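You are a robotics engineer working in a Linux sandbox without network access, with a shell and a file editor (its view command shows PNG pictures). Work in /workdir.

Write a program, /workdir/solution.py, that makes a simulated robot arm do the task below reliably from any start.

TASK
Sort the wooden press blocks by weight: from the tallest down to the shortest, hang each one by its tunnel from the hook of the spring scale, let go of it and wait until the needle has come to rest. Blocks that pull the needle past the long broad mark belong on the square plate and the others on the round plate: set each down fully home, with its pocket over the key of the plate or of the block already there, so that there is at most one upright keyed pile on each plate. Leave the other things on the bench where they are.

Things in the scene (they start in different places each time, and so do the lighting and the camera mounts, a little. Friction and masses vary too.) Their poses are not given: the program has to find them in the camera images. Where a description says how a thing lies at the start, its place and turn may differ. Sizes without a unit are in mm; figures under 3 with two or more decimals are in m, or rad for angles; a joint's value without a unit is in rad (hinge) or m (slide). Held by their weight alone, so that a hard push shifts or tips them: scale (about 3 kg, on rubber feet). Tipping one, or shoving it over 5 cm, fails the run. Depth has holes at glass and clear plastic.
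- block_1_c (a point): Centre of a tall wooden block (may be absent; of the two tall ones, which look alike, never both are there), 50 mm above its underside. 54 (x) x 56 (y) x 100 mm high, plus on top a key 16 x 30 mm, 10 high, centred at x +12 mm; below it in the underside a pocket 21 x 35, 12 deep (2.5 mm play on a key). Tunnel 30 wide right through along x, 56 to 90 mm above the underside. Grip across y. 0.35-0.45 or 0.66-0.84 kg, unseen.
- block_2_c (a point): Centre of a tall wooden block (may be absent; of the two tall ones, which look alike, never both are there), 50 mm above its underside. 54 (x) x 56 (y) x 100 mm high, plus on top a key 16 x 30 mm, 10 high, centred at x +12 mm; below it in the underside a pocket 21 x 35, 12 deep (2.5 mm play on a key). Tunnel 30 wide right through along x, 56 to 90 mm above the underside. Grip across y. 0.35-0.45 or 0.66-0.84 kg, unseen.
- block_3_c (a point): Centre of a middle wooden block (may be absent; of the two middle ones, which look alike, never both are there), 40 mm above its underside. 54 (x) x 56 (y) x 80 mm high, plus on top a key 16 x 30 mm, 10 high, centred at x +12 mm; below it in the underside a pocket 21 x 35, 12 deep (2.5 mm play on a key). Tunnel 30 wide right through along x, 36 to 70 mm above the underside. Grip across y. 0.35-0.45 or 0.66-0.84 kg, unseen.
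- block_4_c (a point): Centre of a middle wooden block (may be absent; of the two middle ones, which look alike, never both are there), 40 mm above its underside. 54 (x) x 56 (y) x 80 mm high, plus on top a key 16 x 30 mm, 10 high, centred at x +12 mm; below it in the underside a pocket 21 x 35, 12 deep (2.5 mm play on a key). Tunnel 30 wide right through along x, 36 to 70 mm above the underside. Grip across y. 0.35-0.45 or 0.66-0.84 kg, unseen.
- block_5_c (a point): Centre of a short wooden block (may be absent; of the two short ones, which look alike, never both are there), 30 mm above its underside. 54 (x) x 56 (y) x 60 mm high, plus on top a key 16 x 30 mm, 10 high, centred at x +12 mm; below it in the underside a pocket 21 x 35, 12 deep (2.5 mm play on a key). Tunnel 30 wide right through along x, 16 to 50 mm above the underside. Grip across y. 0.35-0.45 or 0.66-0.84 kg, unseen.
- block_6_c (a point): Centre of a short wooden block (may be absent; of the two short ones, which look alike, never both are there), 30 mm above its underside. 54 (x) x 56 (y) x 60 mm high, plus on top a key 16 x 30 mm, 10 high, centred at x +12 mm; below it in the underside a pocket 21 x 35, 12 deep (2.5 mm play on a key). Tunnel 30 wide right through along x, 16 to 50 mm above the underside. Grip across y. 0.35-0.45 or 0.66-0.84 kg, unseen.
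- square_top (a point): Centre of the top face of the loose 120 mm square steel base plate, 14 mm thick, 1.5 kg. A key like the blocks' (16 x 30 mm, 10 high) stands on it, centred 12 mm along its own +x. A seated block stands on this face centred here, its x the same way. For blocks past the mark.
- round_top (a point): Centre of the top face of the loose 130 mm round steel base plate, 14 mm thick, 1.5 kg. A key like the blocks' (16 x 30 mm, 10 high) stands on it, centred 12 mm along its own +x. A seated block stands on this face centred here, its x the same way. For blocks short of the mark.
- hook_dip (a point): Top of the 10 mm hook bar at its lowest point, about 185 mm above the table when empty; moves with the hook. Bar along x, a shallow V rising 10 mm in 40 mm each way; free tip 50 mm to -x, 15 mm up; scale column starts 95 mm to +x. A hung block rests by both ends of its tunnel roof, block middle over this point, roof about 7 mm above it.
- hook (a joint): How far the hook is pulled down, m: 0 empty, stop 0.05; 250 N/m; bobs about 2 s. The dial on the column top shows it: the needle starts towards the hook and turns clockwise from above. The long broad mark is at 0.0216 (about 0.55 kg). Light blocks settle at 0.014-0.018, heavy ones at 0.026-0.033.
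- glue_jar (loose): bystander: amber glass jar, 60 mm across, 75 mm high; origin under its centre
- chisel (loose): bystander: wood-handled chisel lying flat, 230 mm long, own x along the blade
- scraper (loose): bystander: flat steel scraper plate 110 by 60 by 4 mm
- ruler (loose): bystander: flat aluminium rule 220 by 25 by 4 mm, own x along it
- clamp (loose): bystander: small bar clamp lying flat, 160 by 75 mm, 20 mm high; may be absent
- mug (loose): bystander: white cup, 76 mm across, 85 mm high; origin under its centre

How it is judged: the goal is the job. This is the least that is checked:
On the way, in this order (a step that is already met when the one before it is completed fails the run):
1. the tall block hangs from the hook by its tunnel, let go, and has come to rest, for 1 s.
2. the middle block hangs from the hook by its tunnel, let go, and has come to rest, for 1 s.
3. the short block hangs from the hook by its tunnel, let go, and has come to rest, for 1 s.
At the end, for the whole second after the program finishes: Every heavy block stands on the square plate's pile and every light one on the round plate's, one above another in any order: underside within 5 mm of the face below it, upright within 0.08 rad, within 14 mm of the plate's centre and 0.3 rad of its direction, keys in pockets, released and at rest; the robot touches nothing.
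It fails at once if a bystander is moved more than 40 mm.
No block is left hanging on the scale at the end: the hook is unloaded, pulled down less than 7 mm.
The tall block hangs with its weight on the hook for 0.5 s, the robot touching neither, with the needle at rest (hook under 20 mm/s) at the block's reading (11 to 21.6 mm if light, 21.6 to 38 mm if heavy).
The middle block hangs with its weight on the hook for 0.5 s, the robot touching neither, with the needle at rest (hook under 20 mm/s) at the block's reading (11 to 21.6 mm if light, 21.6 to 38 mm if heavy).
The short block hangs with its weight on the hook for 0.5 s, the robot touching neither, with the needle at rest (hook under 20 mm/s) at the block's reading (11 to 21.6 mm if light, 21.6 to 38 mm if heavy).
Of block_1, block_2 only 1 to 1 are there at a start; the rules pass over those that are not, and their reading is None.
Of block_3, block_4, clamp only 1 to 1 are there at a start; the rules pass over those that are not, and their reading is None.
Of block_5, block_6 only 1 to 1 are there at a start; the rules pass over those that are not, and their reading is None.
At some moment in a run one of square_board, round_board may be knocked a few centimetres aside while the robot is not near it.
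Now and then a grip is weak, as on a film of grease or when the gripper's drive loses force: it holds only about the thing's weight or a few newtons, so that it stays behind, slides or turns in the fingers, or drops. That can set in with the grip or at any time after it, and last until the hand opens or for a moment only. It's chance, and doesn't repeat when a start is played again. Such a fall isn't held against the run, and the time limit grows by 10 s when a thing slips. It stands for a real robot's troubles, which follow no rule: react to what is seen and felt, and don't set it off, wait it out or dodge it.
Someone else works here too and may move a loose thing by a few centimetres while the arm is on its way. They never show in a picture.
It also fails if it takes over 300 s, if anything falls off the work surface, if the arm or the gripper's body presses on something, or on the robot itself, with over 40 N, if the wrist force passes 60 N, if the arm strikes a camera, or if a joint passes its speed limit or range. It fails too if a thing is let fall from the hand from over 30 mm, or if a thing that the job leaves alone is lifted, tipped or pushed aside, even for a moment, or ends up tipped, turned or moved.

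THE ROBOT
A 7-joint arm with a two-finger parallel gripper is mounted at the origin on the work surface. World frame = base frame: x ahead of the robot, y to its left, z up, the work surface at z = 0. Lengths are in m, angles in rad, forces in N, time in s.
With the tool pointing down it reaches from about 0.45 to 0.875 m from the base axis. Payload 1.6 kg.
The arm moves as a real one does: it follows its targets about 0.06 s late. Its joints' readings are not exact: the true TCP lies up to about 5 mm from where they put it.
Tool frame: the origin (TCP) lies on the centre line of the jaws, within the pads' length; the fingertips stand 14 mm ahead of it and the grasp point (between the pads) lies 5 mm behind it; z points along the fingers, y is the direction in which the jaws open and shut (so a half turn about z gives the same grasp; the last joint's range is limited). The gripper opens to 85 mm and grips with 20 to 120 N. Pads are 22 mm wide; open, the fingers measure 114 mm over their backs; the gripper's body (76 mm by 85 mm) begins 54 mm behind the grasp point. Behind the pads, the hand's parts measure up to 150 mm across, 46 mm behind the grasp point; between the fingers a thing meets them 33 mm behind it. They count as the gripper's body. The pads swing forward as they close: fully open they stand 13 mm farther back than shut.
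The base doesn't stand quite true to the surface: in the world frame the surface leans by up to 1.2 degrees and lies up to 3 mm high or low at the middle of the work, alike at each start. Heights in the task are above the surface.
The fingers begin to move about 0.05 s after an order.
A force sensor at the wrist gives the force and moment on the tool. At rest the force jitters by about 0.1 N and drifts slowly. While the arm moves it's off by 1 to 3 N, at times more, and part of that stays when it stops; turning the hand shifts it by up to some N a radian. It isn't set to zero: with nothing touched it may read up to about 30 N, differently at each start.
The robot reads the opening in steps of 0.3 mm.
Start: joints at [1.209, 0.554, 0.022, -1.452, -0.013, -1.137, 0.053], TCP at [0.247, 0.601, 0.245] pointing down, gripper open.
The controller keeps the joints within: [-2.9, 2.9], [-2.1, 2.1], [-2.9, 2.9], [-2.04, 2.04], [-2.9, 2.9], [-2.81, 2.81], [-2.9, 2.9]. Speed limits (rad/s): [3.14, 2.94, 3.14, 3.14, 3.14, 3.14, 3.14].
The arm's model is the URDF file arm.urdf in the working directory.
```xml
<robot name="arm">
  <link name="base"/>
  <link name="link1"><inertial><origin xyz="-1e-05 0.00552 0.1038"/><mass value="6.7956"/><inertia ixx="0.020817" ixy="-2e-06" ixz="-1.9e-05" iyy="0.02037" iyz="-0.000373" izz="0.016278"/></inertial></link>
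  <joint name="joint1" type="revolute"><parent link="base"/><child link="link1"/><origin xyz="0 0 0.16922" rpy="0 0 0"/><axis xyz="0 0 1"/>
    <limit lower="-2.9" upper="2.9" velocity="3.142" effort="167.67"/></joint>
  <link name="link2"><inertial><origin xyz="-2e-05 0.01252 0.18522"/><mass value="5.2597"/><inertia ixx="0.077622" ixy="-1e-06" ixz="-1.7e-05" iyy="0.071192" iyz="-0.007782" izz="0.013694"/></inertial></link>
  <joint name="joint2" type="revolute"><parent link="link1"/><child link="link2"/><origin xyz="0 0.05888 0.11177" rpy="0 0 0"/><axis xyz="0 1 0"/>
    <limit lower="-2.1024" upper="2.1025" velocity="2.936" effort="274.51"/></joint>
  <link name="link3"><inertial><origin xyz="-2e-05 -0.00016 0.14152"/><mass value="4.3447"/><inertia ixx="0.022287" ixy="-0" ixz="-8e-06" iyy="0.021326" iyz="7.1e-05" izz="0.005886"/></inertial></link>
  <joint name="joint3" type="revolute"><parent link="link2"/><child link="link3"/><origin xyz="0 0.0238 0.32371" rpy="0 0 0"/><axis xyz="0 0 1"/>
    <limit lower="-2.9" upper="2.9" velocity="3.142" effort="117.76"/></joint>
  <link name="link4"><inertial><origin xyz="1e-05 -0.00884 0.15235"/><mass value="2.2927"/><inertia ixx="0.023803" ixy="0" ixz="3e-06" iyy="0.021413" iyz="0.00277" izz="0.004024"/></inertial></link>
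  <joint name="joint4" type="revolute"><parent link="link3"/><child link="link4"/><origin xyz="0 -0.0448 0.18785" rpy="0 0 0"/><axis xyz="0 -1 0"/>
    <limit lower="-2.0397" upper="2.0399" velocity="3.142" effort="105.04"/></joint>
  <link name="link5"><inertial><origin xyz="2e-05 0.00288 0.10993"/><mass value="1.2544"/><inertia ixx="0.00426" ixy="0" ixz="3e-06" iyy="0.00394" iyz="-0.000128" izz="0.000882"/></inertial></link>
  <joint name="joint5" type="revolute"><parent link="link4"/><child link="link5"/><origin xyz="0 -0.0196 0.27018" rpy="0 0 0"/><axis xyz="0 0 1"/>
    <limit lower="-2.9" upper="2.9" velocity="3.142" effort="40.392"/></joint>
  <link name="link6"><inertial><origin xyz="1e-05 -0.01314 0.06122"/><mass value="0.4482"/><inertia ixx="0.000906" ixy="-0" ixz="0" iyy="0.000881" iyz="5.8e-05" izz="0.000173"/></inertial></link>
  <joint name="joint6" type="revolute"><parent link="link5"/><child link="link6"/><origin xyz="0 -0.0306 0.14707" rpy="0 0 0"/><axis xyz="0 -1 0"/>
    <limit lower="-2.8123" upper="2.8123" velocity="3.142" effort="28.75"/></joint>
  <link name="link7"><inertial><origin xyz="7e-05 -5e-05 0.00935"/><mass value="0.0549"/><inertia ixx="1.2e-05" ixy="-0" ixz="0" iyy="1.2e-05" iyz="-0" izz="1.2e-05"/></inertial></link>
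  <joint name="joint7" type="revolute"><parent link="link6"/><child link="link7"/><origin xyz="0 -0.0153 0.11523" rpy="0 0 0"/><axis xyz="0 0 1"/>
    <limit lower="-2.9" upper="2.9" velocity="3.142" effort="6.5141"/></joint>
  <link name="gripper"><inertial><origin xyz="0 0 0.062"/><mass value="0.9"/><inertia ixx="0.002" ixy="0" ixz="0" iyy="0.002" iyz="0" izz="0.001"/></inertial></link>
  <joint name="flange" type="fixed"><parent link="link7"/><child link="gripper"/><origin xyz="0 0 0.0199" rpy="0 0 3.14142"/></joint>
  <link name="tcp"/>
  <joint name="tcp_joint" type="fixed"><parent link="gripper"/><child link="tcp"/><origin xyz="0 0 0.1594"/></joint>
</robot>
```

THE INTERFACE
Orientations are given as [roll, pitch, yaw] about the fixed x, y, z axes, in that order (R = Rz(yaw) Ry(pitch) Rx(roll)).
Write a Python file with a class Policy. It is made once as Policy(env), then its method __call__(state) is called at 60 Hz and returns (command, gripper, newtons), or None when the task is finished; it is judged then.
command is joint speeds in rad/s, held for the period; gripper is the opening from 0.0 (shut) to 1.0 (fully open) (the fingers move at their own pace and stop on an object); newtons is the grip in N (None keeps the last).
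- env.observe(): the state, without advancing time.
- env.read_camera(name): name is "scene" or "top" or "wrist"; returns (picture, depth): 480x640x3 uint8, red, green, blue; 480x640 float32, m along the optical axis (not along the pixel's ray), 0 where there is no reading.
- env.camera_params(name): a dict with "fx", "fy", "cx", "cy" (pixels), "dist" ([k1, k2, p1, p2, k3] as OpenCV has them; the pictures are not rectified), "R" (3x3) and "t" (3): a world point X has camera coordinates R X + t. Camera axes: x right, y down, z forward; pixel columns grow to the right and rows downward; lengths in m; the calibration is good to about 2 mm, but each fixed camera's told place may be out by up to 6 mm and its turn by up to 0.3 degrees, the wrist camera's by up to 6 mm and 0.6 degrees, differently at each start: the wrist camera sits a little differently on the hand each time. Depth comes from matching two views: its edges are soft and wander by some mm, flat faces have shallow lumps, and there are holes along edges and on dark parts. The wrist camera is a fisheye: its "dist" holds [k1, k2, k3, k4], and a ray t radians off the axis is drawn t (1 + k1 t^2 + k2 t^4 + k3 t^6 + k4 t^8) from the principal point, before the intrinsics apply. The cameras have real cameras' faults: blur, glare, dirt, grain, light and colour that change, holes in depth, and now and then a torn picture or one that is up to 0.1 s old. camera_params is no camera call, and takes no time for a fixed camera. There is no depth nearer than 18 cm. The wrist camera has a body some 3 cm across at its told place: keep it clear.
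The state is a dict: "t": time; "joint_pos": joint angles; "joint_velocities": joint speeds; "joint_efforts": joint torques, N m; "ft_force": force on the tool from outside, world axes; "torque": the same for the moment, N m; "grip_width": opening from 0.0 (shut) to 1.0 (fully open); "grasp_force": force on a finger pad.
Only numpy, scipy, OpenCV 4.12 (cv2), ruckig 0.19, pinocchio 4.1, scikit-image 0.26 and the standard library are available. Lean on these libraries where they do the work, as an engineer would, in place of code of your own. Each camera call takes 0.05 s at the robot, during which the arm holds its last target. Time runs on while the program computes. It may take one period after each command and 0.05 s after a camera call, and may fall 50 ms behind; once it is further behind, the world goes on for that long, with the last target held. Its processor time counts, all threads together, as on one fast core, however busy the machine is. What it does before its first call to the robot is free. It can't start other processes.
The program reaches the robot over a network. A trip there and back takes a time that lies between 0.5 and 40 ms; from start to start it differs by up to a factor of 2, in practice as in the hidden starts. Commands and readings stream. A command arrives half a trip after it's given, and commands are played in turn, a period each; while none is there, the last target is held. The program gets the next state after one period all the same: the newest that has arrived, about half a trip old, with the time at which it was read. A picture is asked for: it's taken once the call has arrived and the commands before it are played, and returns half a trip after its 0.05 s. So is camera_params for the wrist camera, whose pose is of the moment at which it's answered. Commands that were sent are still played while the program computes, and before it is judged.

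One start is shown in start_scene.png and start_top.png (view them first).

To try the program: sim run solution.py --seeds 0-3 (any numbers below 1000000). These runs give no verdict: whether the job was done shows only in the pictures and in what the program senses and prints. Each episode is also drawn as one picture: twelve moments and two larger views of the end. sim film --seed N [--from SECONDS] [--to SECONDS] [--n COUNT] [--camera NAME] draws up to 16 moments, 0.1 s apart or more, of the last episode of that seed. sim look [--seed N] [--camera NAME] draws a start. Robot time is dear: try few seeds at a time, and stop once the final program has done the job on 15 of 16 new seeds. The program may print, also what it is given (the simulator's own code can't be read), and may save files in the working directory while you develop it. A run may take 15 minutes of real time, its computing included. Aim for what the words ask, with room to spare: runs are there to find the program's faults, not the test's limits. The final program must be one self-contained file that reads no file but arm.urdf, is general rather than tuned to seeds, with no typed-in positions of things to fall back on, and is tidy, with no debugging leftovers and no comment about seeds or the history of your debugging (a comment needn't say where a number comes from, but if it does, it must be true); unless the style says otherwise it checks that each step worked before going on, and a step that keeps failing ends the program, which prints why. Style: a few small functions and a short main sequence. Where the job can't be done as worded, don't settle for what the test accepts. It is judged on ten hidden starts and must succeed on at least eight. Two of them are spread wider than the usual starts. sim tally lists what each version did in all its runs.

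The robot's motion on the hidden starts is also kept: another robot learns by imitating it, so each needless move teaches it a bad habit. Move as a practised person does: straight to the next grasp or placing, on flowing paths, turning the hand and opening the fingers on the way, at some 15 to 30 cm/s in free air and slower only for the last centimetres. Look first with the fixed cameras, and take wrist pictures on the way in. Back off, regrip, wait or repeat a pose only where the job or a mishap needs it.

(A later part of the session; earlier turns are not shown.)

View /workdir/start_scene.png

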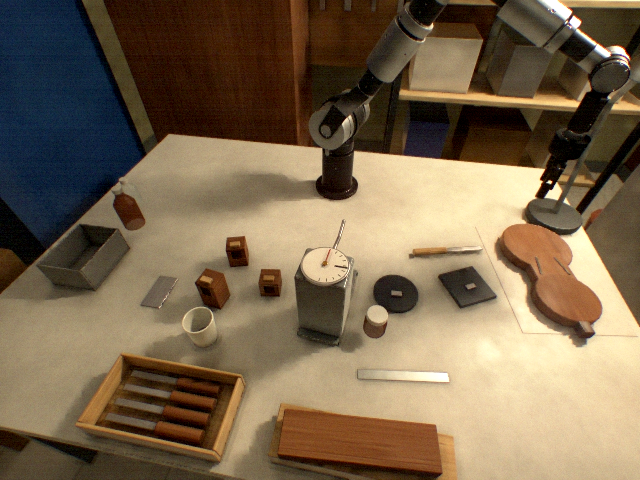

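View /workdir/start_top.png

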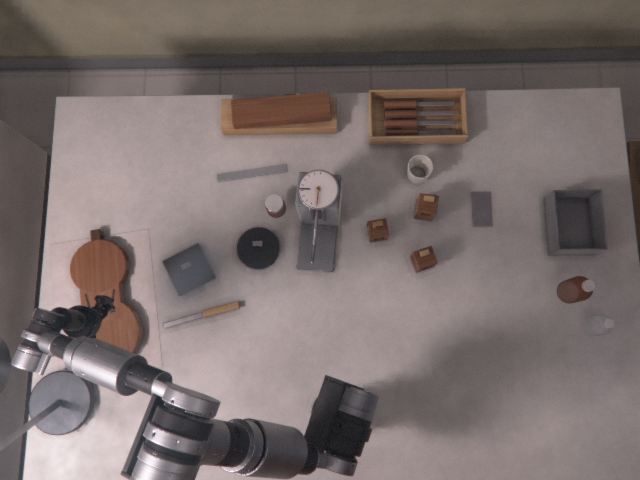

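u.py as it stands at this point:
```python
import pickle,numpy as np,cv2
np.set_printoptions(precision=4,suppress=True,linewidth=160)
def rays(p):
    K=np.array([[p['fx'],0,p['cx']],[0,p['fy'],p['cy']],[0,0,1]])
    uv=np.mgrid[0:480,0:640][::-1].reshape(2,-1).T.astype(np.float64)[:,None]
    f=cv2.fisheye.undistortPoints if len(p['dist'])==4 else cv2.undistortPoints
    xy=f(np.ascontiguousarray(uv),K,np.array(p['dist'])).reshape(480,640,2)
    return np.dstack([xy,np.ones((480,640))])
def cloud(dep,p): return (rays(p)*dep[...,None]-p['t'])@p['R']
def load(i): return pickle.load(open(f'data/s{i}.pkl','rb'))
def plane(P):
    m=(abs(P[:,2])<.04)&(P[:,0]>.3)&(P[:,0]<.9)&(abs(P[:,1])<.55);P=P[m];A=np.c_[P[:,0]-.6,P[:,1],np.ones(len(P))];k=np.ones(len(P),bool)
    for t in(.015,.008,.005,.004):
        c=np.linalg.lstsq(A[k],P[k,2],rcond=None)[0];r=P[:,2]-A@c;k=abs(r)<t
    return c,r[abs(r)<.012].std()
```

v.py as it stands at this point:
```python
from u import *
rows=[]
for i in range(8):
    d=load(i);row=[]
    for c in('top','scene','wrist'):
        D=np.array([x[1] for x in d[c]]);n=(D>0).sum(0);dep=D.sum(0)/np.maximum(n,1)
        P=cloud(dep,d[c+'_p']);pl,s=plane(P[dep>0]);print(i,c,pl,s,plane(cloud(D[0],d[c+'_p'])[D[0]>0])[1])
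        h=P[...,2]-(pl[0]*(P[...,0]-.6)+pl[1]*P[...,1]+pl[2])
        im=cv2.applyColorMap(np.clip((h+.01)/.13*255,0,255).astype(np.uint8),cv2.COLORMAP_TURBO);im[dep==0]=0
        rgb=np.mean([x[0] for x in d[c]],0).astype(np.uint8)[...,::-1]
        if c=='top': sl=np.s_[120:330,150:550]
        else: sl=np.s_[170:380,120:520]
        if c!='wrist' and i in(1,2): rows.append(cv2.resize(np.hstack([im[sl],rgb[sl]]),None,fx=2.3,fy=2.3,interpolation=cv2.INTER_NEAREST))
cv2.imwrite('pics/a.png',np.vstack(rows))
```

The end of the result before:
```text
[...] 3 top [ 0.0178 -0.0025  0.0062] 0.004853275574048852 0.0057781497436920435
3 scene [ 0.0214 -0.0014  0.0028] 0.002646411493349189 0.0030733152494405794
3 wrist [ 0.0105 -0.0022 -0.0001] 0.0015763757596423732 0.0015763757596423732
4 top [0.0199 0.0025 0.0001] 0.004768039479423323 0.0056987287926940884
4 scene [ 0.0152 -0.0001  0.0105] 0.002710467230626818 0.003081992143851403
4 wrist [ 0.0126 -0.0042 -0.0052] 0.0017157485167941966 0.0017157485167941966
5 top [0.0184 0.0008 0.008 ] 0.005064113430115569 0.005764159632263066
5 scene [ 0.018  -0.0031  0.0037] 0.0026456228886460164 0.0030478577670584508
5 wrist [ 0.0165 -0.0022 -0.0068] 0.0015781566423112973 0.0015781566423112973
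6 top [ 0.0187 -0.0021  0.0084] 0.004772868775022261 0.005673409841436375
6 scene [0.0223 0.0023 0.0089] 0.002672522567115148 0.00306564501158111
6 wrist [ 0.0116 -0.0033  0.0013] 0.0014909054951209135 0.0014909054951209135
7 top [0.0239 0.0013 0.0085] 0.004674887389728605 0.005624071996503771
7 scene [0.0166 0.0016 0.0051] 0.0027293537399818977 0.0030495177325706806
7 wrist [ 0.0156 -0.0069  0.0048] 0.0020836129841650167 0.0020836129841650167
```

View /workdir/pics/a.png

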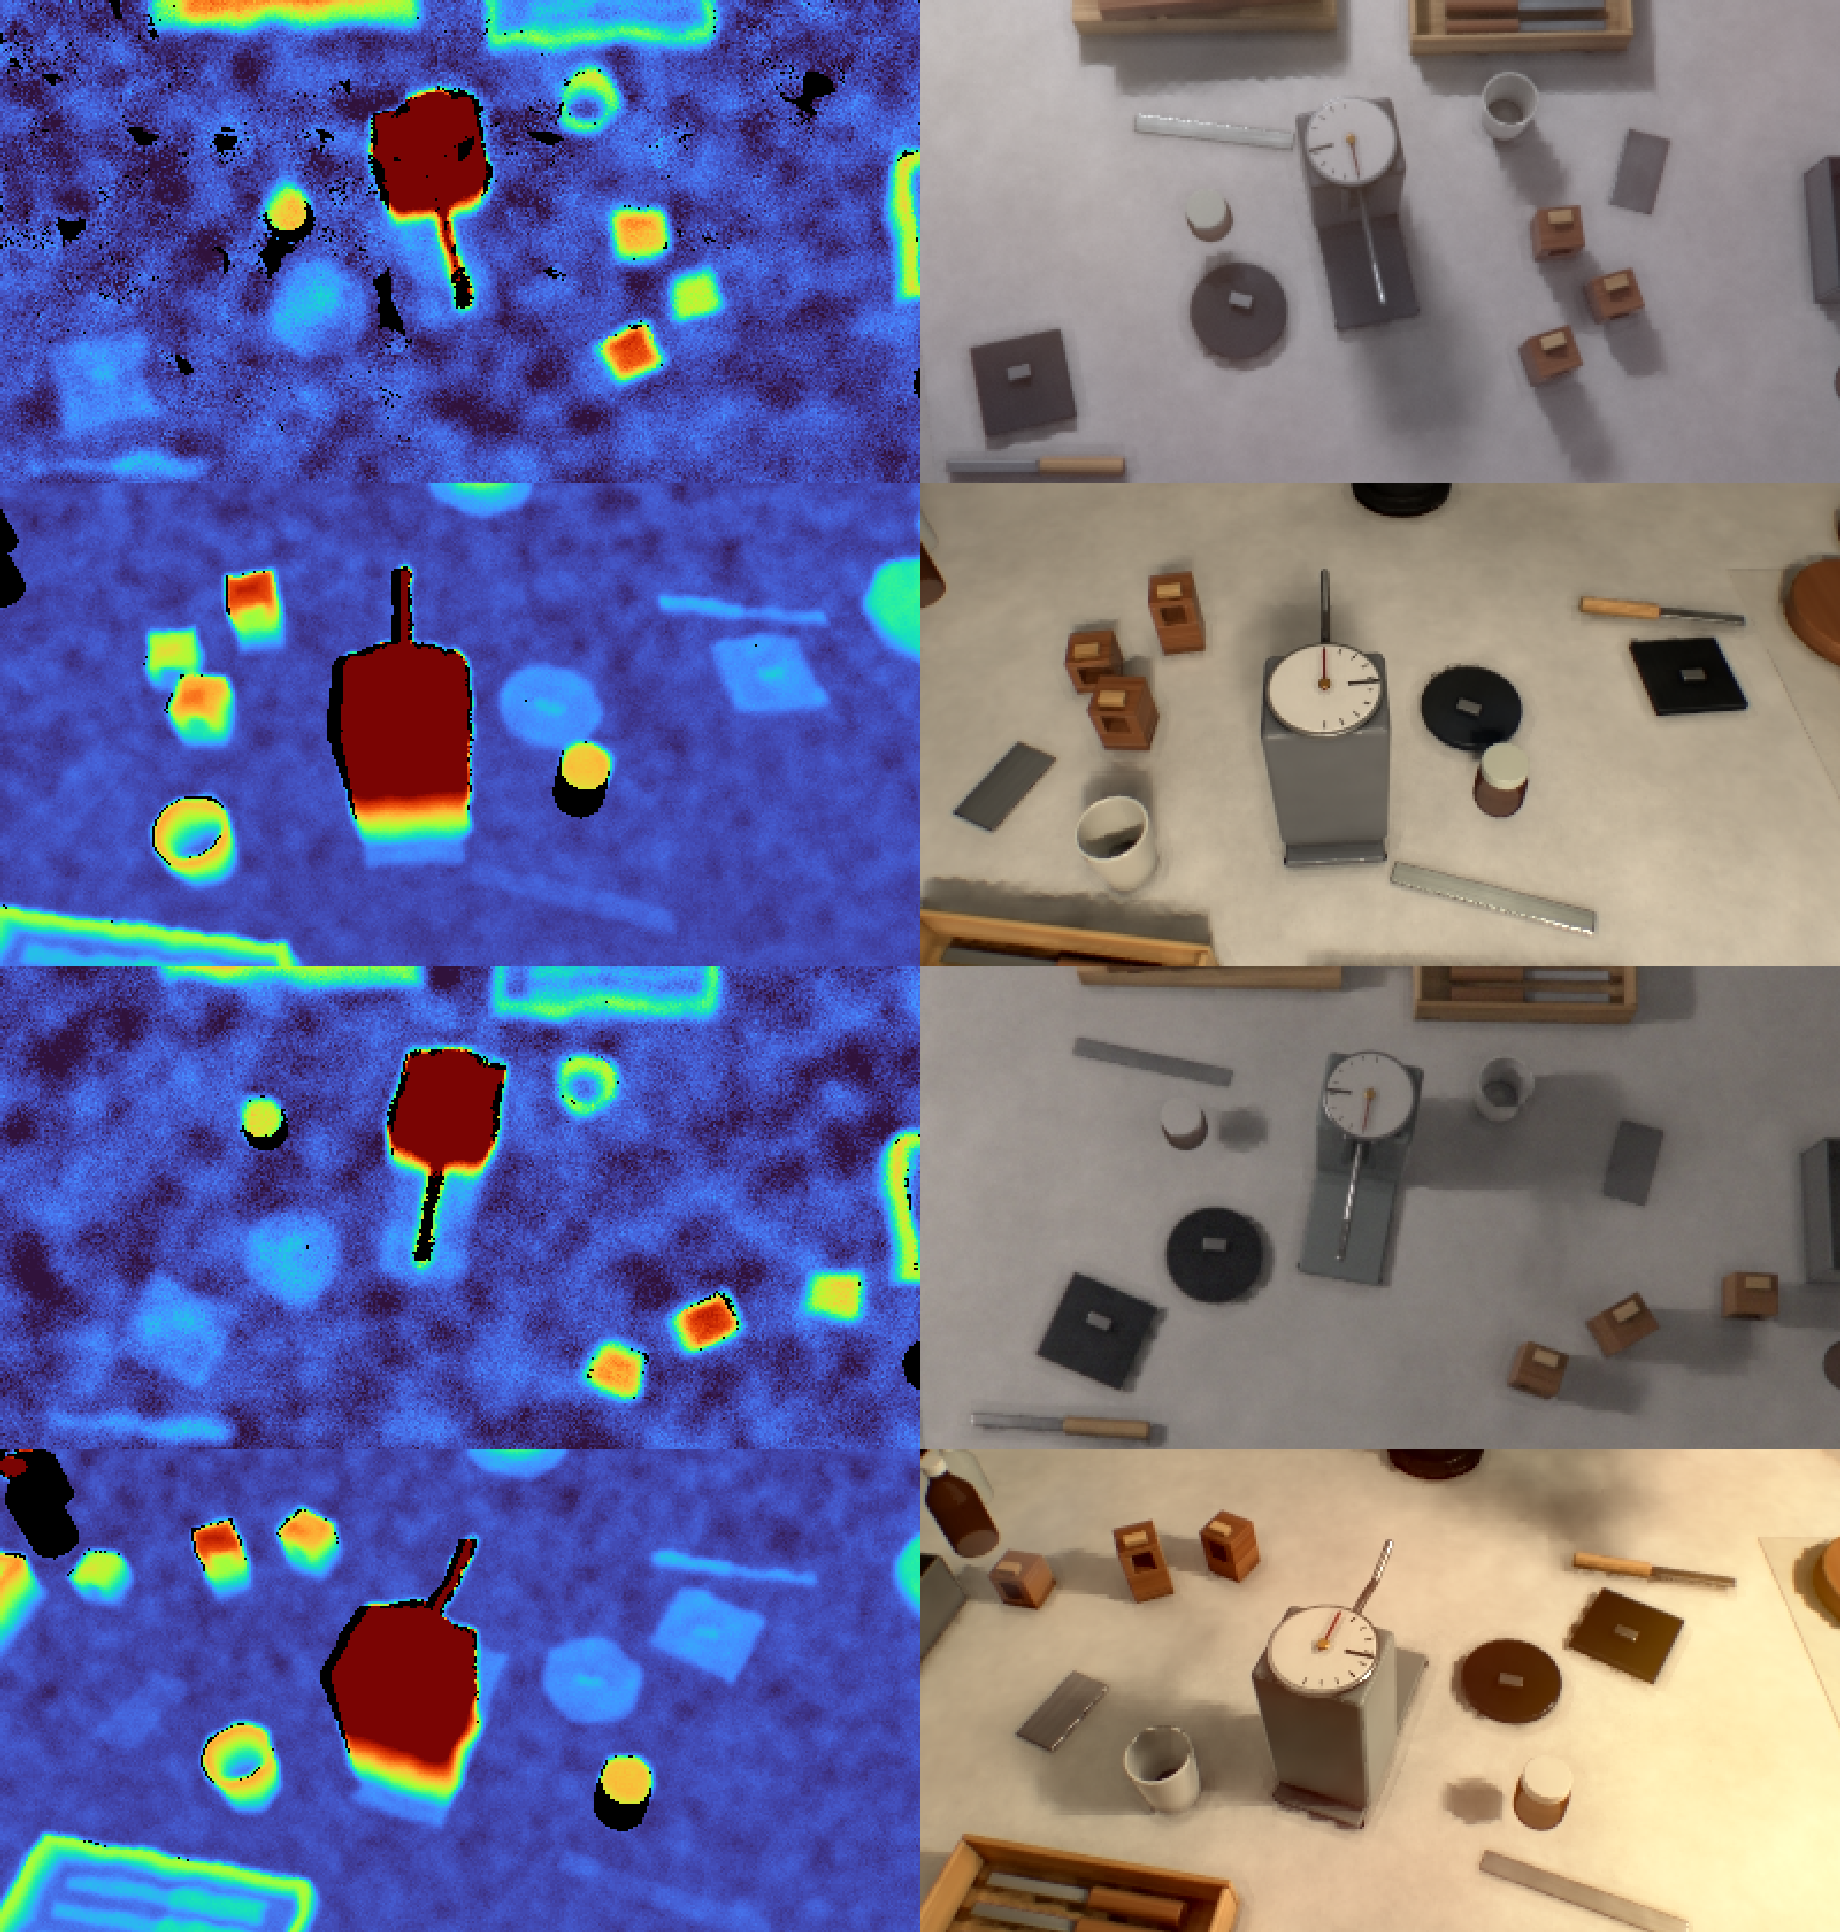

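```bash
cd /workdir; cat > v.py <<'E'
from u import *
import pinocchio as pin
m=pin.buildModelFromUrdf('arm.urdf');dd=m.createData();d=load(0)
pin.framesForwardKinematics(m,dd,d['state']['joint_pos']);T=dd.oMf[m.getFrameId('tcp')].homogeneous;print(T)
p=d['wrist_p'];C=np.eye(4);C[:3,:3]=p['R'];C[:3,3]=p['t'];print(np.linalg.inv(C@T))
ims=[]
for i in range(8):
    d=load(i);row=[]
    for c in('top','scene'):
        D=np.array([x[1] for x in d[c]]);n=(D>0).sum(0);dep=D.sum(0)/np.maximum(n,1);p=d[c+'_p']
        P=cloud(dep,p)[dep>0];pl,s=plane(P)
        P[:,2]-=pl[0]*(P[...,0]-.6)+pl[1]*P[...,1]+pl[2]
        P=P[(P[:,0]>.35)&(P[:,0]<.95)&(abs(P[:,1])<.25)]
        top=P[P[:,2]>.225];hz=np.median(top[:,2]);top=top[top[:,2]>hz-.015];r=cv2.minAreaRect(top[:,:2].astype('f4'));c0=np.array(r[0])
        b=P[(P[:,2]>.15)&(np.hypot(*(P[:,:2]-c0).T)>.09)]
        if len(b)<3: print(i,c,hz,c0,'nobar');continue
        v=(c0-b[:,:2]).mean(0);yaw=np.arctan2(v[1],v[0]);print(i,c,round(hz,4),c0,np.array(r[1]),round(yaw,3),len(b),np.hypot(*(b[:,:2]-c0).T).max())
        if c=='scene':
            R=np.array([[np.cos(yaw),-np.sin(yaw)],[np.sin(yaw),np.cos(yaw)]]);L=(P[:,:2]-c0)@R
            im=np.zeros((480,480,3),np.uint8)
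            k=abs(L[:,1])<.07
            for (x,y),z in zip(L[k],P[k,2]): cv2.circle(im,(int(340+x*1500),int(460-z*1500)),0,(255,255,255))
            for z in range(0,300,50): cv2.line(im,(0,460-int(z*1.5)),(480,460-int(z*1.5)),(0,90,0))
            for x in range(-200,100,50): cv2.line(im,(340+int(x*1.5),0),(340+int(x*1.5),480),(0,90,0))
            ims.append(im)
cv2.imwrite('pics/a.png',np.vstack([np.hstack(ims[:4]),np.hstack(ims[4:8])]))
W=[cv2.resize(load(i)['wrist'][0][0][270:370,200:500,::-1],None,fx=3,fy=3,interpolation=cv2.INTER_CUBIC) for i in range(8)]
cv2.imwrite('pics/b.png',np.vstack([np.hstack(W[k:k+2]) for k in(0,2,4,6)]))
E
python3 v.py
```

View /workdir/pics/a.png

View /workdir/pics/b.png

```text
[[ 0.3799  0.925  -0.0004  0.2469]
 [ 0.925  -0.3799 -0.0007  0.6012]
 [-0.0008 -0.0001 -1.      0.2448]
 [ 0.      0.      0.      1.    ]]
[[ 0.0007 -0.9655 -0.2605  0.0657]
 [ 1.      0.0004  0.0012 -0.0212]
 [-0.001  -0.2605  0.9655 -0.1276]
 [ 0.      0.      0.      1.    ]]
0 top 0.23 [ 0.6942 -0.0564] [0.0974 0.0957] 2.696 3 0.09312255432919189
0 scene 0.2306 [ 0.6975 -0.0588] [0.1113 0.1087] -0.16 128 0.2301596891433365
1 top 0.22885095207031864 [ 0.6139 -0.0043] nobar
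1 scene 0.2314 [ 0.6267 -0.0165] [0.1106 0.1124] 0.168 108 0.21509676814684772
2 top 0.23173568896953198 [ 0.6374 -0.0313] nobar
2 scene 0.2316 [ 0.6341 -0.028 ] [0.1132 0.1065] -0.115 99 0.23210971286306412
3 top 0.2307781164577859 [0.6799 0.023 ] nobar
3 scene 0.2306 [0.683  0.0271] [0.1125 0.1117] 0.041 74 0.21729441838839744
4 top 0.22992143853131802 [0.7294 0.0769] nobar
4 scene 0.2307 [0.7297 0.0754] [0.114  0.1075] -0.158 137 0.22234623994059055
5 top 0.22949669612170406 [ 0.5857 -0.1015] nobar
5 scene 0.2309 [ 0.593 -0.109] [0.1115 0.1079] -0.036 90 0.22461514382434963
6 top 0.23114411321192518 [ 0.6776 -0.0119] nobar
6 scene 0.2301 [ 0.686  -0.0119] [0.1129 0.1074] -0.046 129 0.22751115781393974
7 top 0.2300954790605336 [ 0.6608 -0.0178] nobar
7 scene 0.2309 [ 0.6556 -0.0197] [0.1102 0.1136] -0.107 117 0.20995568659519998
```

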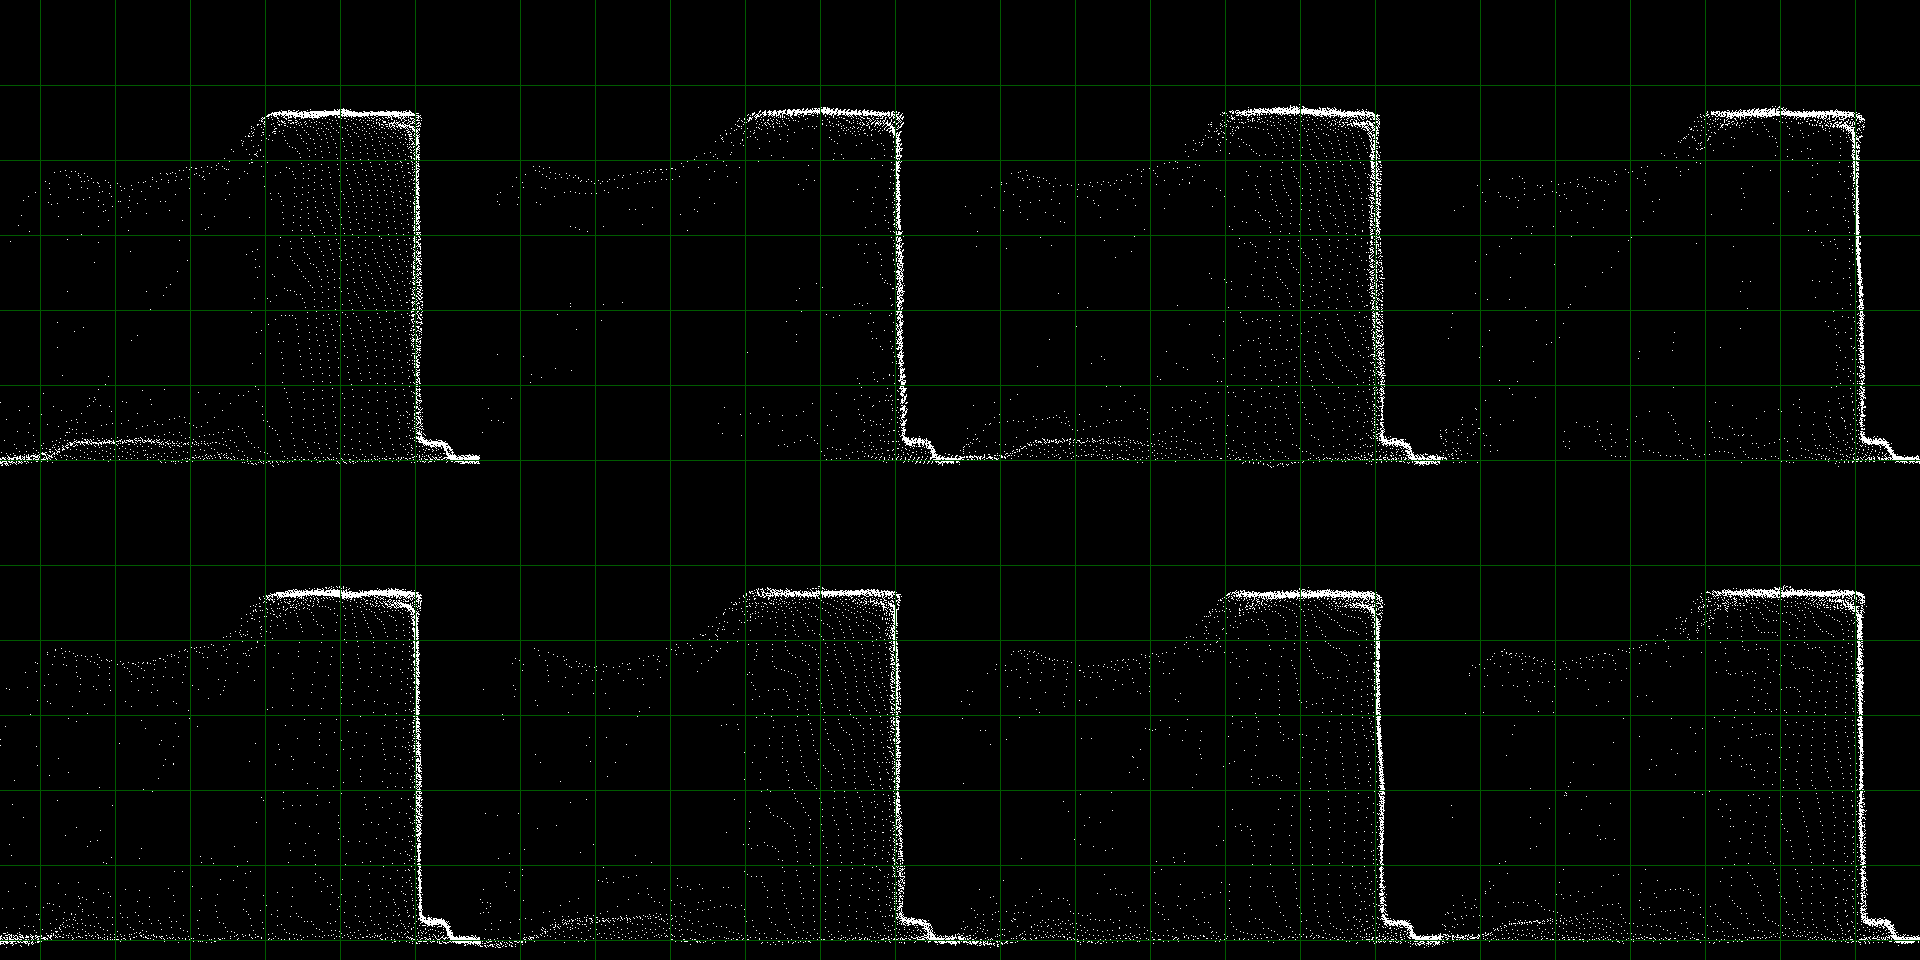

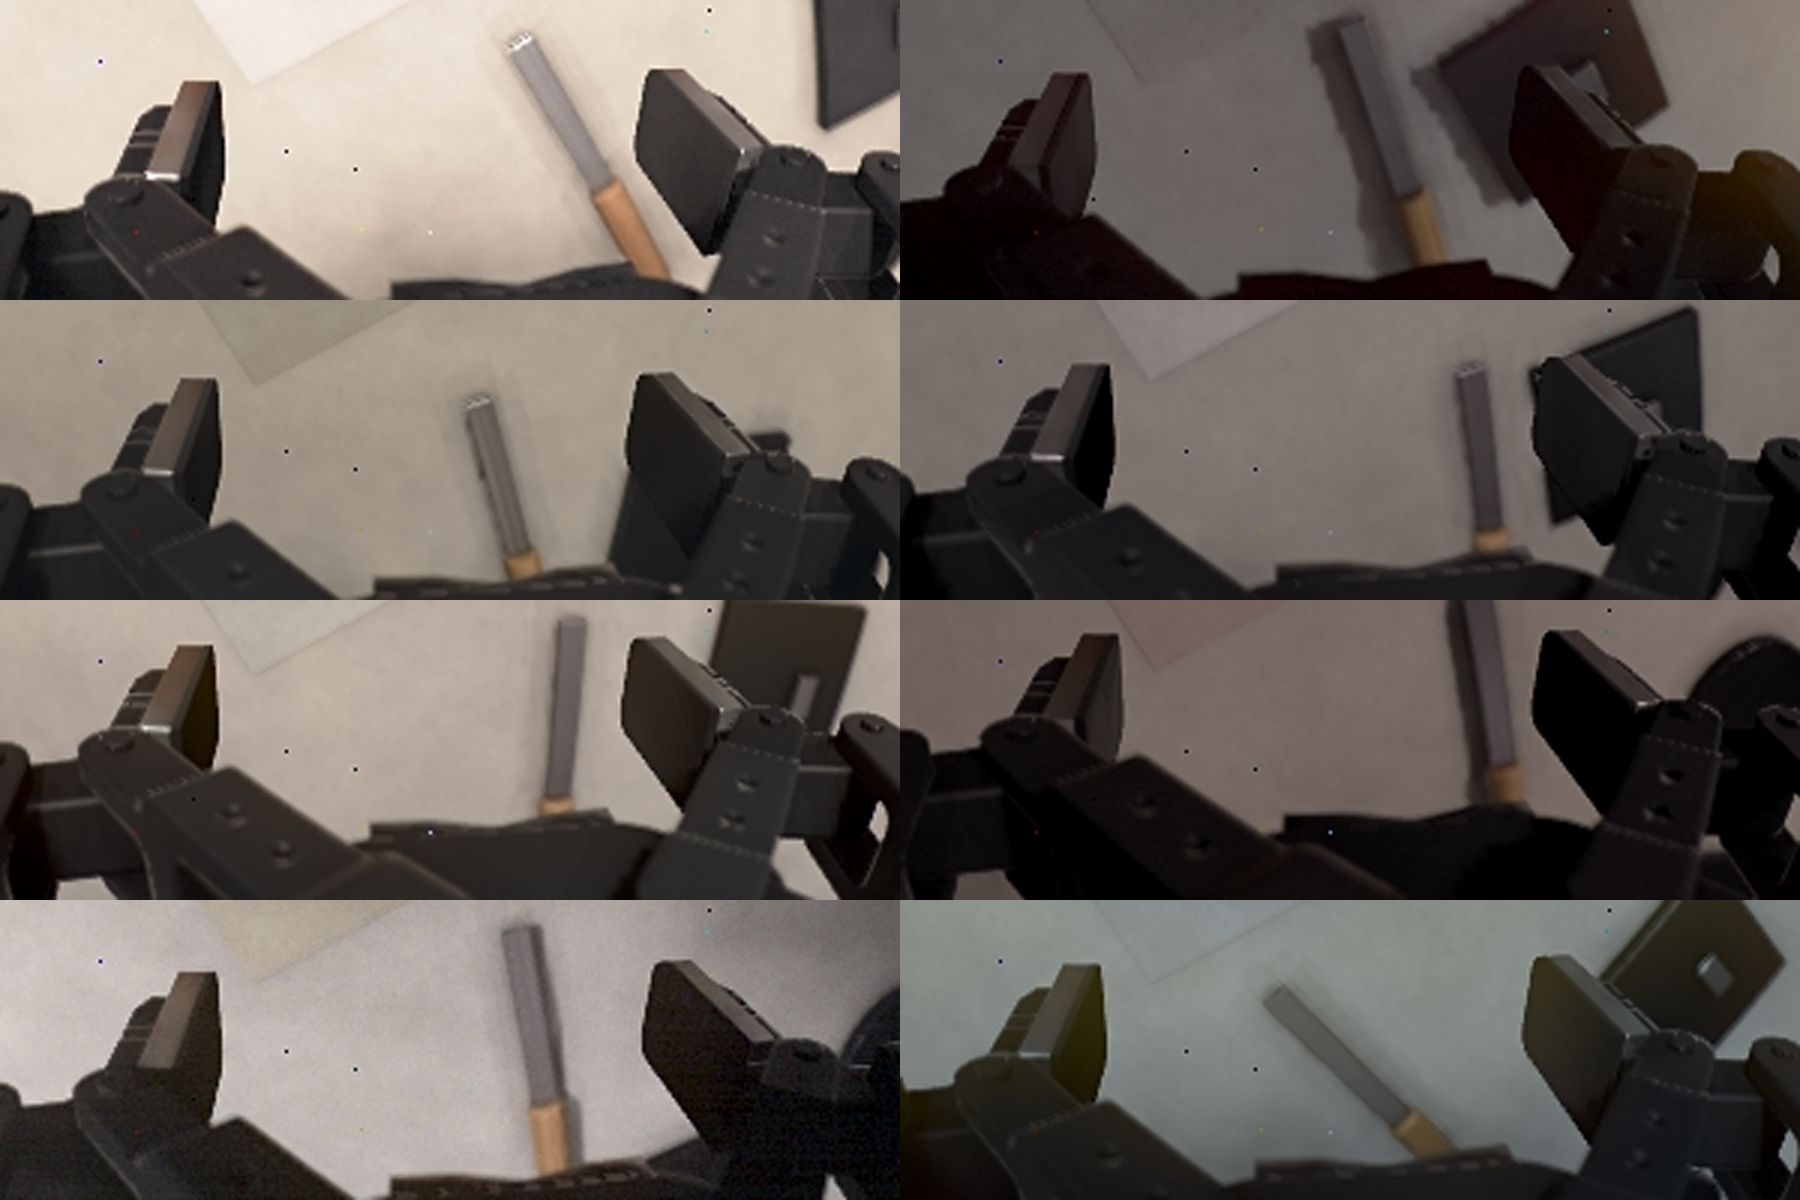

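```bash
cd /workdir; cat > v.py <<'E'
from u import *
import pinocchio as pin
m=pin.buildModelFromUrdf('arm.urdf');dd=m.createData();F=m.getFrameId('tcp')
def ik(T,q3):
    q=np.array([0,.4,0,-1.6,0,-1.1,0.]);fr=[0,1,3,4,5,6]
    for k in range(60):
        q[2]=q3*min(1,k/30)
        pin.framesForwardKinematics(m,dd,q);e=pin.log6(dd.oMf[F].inverse()*T).vector
        J=pin.computeFrameJacobian(m,dd,q,F)[:,fr];q[fr]+=np.clip(np.linalg.solve(J,e),-.2,.2)
    return q
for z,tilt in((.05,0),(.16,0),(.2,0),(.2,.15),(.2,.25),(.3,0)):
  for q3 in(-1.2,-.9,-.6,-.3,0,.3,.6,.9,1.2):
    for r in np.arange(.55,.2,-.005):
        q=ik(pin.SE3(pin.rpy.rpyToMatrix(np.pi,tilt,0),np.array([r,0,z])),q3)
        if q[3]<-2.01:break
    print(z,tilt,q3,round(r,3),q)
# pad corners
d=load(0);p=d['wrist_p'];pin.framesForwardKinematics(m,dd,d['state']['joint_pos']);T=dd.oMf[F].homogeneous
K=np.array([[p['fx'],0,p['cx']],[0,p['fy'],p['cy']],[0,0,1]])
X=np.array([[x,y,.001] for y in(-.05,-.0425,.0425,.05) for x in(.011,-.011)])
X=(X@T[:3,:3].T+T[:3,3])@p['R'].T+p['t']
print((cv2.fisheye.projectPoints(X[None],np.zeros(3),np.zeros(3),K,p['dist'])[0][0]-[199.5,269.5])*3)
E
python3 v.py
```

```text
0.05 0 -1.2 0.4 [ 0.7643  1.1553 -1.2    -2.0214  1.3194 -1.0767 -1.1142]
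0.05 0 -0.9 0.415 [ 0.657   0.8976 -0.9    -2.0146  1.0462 -0.7861 -0.8934]
0.05 0 -0.6 0.435 [ 0.4882  0.7306 -0.6    -2.0187  0.7164 -0.6112 -0.6023]
0.05 0 -0.3 0.465 [ 0.2815  0.6375 -0.3    -2.0178  0.352  -0.5353 -0.268 ]
0.05 0 0 0.5 [ 0.0553  0.5969  0.     -2.0126 -0.     -0.5321  0.0554]
0.05 0 0.3 0.53 [-0.1752  0.5927  0.3    -2.0165 -0.3084 -0.5751  0.3372]
0.05 0 0.6 0.55 [-0.4005  0.6208  0.6    -2.0367 -0.5712 -0.6529  0.5795]
0.05 0 0.9 0.55 [-0.617   0.6763  0.9    -2.0972 -0.7972 -0.7551  0.8006]
0.05 0 1.2 0.55 [-0.8059  0.8046  1.2    -2.1413 -0.9881 -0.9345  0.9878]
0.16 0 -1.2 0.38 [ 0.8579  0.8117 -1.2    -2.0134  0.9251 -1.0095 -0.8137]
0.16 0 -0.9 0.395 [ 0.7383  0.5877 -0.9    -2.0193  0.6262 -0.8347 -0.5228]
0.16 0 -0.6 0.42 [ 0.5359  0.4661 -0.6    -2.0145  0.3735 -0.7692 -0.2869]
0.16 0 -0.3 0.445 [ 0.302   0.3987 -0.3    -2.0161  0.1691 -0.75   -0.0998]
0.16 0 0 0.47 [ 0.0588  0.3667  0.     -2.0204 -0.     -0.7545  0.059 ]
0.16 0 0.3 0.5 [-0.1814  0.3701  0.3    -2.012  -0.1525 -0.7805  0.2084]
0.16 0 0.6 0.525 [-0.4108  0.3956  0.6    -2.0123 -0.302  -0.8205  0.3618]
0.16 0 0.9 0.545 [-0.6243  0.4521  0.9    -2.0185 -0.4584 -0.8839  0.527 ]
0.16 0 1.2 0.55 [-0.8192  0.5387  1.2    -2.0529 -0.6168 -0.9732  0.7061]
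0.2 0 -1.2 0.365 [ 0.9242  0.6677 -1.2    -2.015   0.7555 -1.0003 -0.6573]
0.2 0 -0.9 0.385 [ 0.7815  0.4712 -0.9    -2.0118  0.4786 -0.8821 -0.38  ]
0.2 0 -0.6 0.405 [ 0.5641  0.3603 -0.6    -2.0168  0.2702 -0.8416 -0.1877]
0.2 0 -0.3 0.43 [ 0.3145  0.3073 -0.3    -2.0151  0.1208 -0.8358 -0.0533]
0.2 0 0 0.455 [ 0.0607  0.2828  0.     -2.0162 -0.     -0.8426  0.0609]
0.2 0 0.3 0.48 [-0.1873  0.2805  0.3    -2.0176 -0.1083 -0.8583  0.1727]
0.2 0 0.6 0.505 [-0.4236  0.3021  0.6    -2.0161 -0.2187 -0.8856  0.2949]
0.2 0 0.9 0.525 [-0.6441  0.3475  0.9    -2.021  -0.3399 -0.9276  0.4349]
0.2 0 1.2 0.545 [-0.8353  0.4472  1.2    -2.0184 -0.4959 -1.0104  0.6086]
0.2 0.15 -1.2 0.325 [ 0.916   0.6929 -1.2    -2.0173  0.6814 -1.118  -0.6319]
0.2 0.15 -0.9 0.345 [ 0.7758  0.4892 -0.9    -2.0118  0.4316 -1.0144 -0.3593]
0.2 0.15 -0.6 0.365 [ 0.5601  0.3745 -0.6    -2.0142  0.247  -0.9813 -0.1774]
0.2 0.15 -0.3 0.39 [ 0.3123  0.3195 -0.3    -2.0101  0.1156 -0.9792 -0.0521]
0.2 0.15 0 0.41 [ 0.0609  0.286   0.     -2.021   0.0109 -0.9843  0.0543]
0.2 0.15 0.3 0.435 [-0.1868  0.2835  0.3    -2.0203 -0.0792 -1.0007  0.156 ]
0.2 0.15 0.6 0.46 [-0.4224  0.305   0.6    -2.0168 -0.1701 -1.0268  0.2682]
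0.2 0.15 0.9 0.48 [-0.642   0.3503  0.9    -2.0198 -0.2701 -1.0646  0.3987]
0.2 0.15 1.2 0.5 [-0.8324  0.4489  1.2    -2.0155 -0.4024 -1.1377  0.5658]
0.2 0.25 -1.2 0.3 [ 0.9047  0.7224 -1.2    -2.0194  0.647  -1.1945 -0.635 ]
0.2 0.25 -0.9 0.32 [ 0.7677  0.5121 -0.9    -2.0121  0.413  -1.0973 -0.3612]
0.2 0.25 -0.6 0.34 [ 0.5551  0.393  -0.6    -2.013   0.2392 -1.0669 -0.18  ]
0.2 0.25 -0.3 0.36 [ 0.3119  0.327  -0.3    -2.0195  0.1131 -1.0626 -0.0525]
0.2 0.25 0 0.385 [ 0.0603  0.3008  0.     -2.0175  0.017  -1.0729  0.0505]
0.2 0.25 0.3 0.41 [-0.1856  0.2981  0.3    -2.0157 -0.0666 -1.0904  0.1512]
0.2 0.25 0.6 0.435 [-0.4195  0.3201  0.6    -2.011  -0.1499 -1.1172  0.2618]
0.2 0.25 0.9 0.455 [-0.6372  0.3669  0.9    -2.0128 -0.2411 -1.1547  0.3909]
0.2 0.25 1.2 0.47 [-0.8299  0.4562  1.2    -2.0194 -0.3529 -1.2172  0.5516]
0.3 0 -1.2 0.315 [ 1.3044  0.1577 -1.2    -2.0221  0.1679 -1.0679  0.0273]
0.3 0 -0.9 0.33 [ 1.0095  0.0903 -0.9    -2.0172  0.0806 -1.0696  0.0728]
0.3 0 -0.6 0.35 [ 0.6833  0.0708 -0.6    -2.0108  0.0455 -1.0728  0.0629]
0.3 0 -0.3 0.37 [ 0.3705  0.0548 -0.3    -2.0138  0.0184 -1.0756  0.0624]
0.3 0 0 0.395 [ 0.07    0.0516  0.     -2.0118 -0.     -1.0782  0.0702]
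0.3 0 0.3 0.42 [-0.2135  0.0522  0.3    -2.0109 -0.0175 -1.0809  0.0946]
0.3 0 0.6 0.44 [-0.4834  0.0501  0.6    -2.0174 -0.032  -1.083   0.1312]
0.3 0 0.9 0.46 [-0.7385  0.0597  0.9    -2.0181 -0.0528 -1.0869  0.1854]
0.3 0 1.2 0.48 [-0.9714  0.0944  1.2    -2.0115 -0.0988 -1.0978  0.2724]
[[174.5871  51.5074]
 [183.2025 150.3969]
 [213.045   52.1973]
 [219.5376 151.5837]
 [640.854   46.4384]
 [624.4945 141.3205]
 [672.6697  44.9955]
 [655.192  138.7354]]
```

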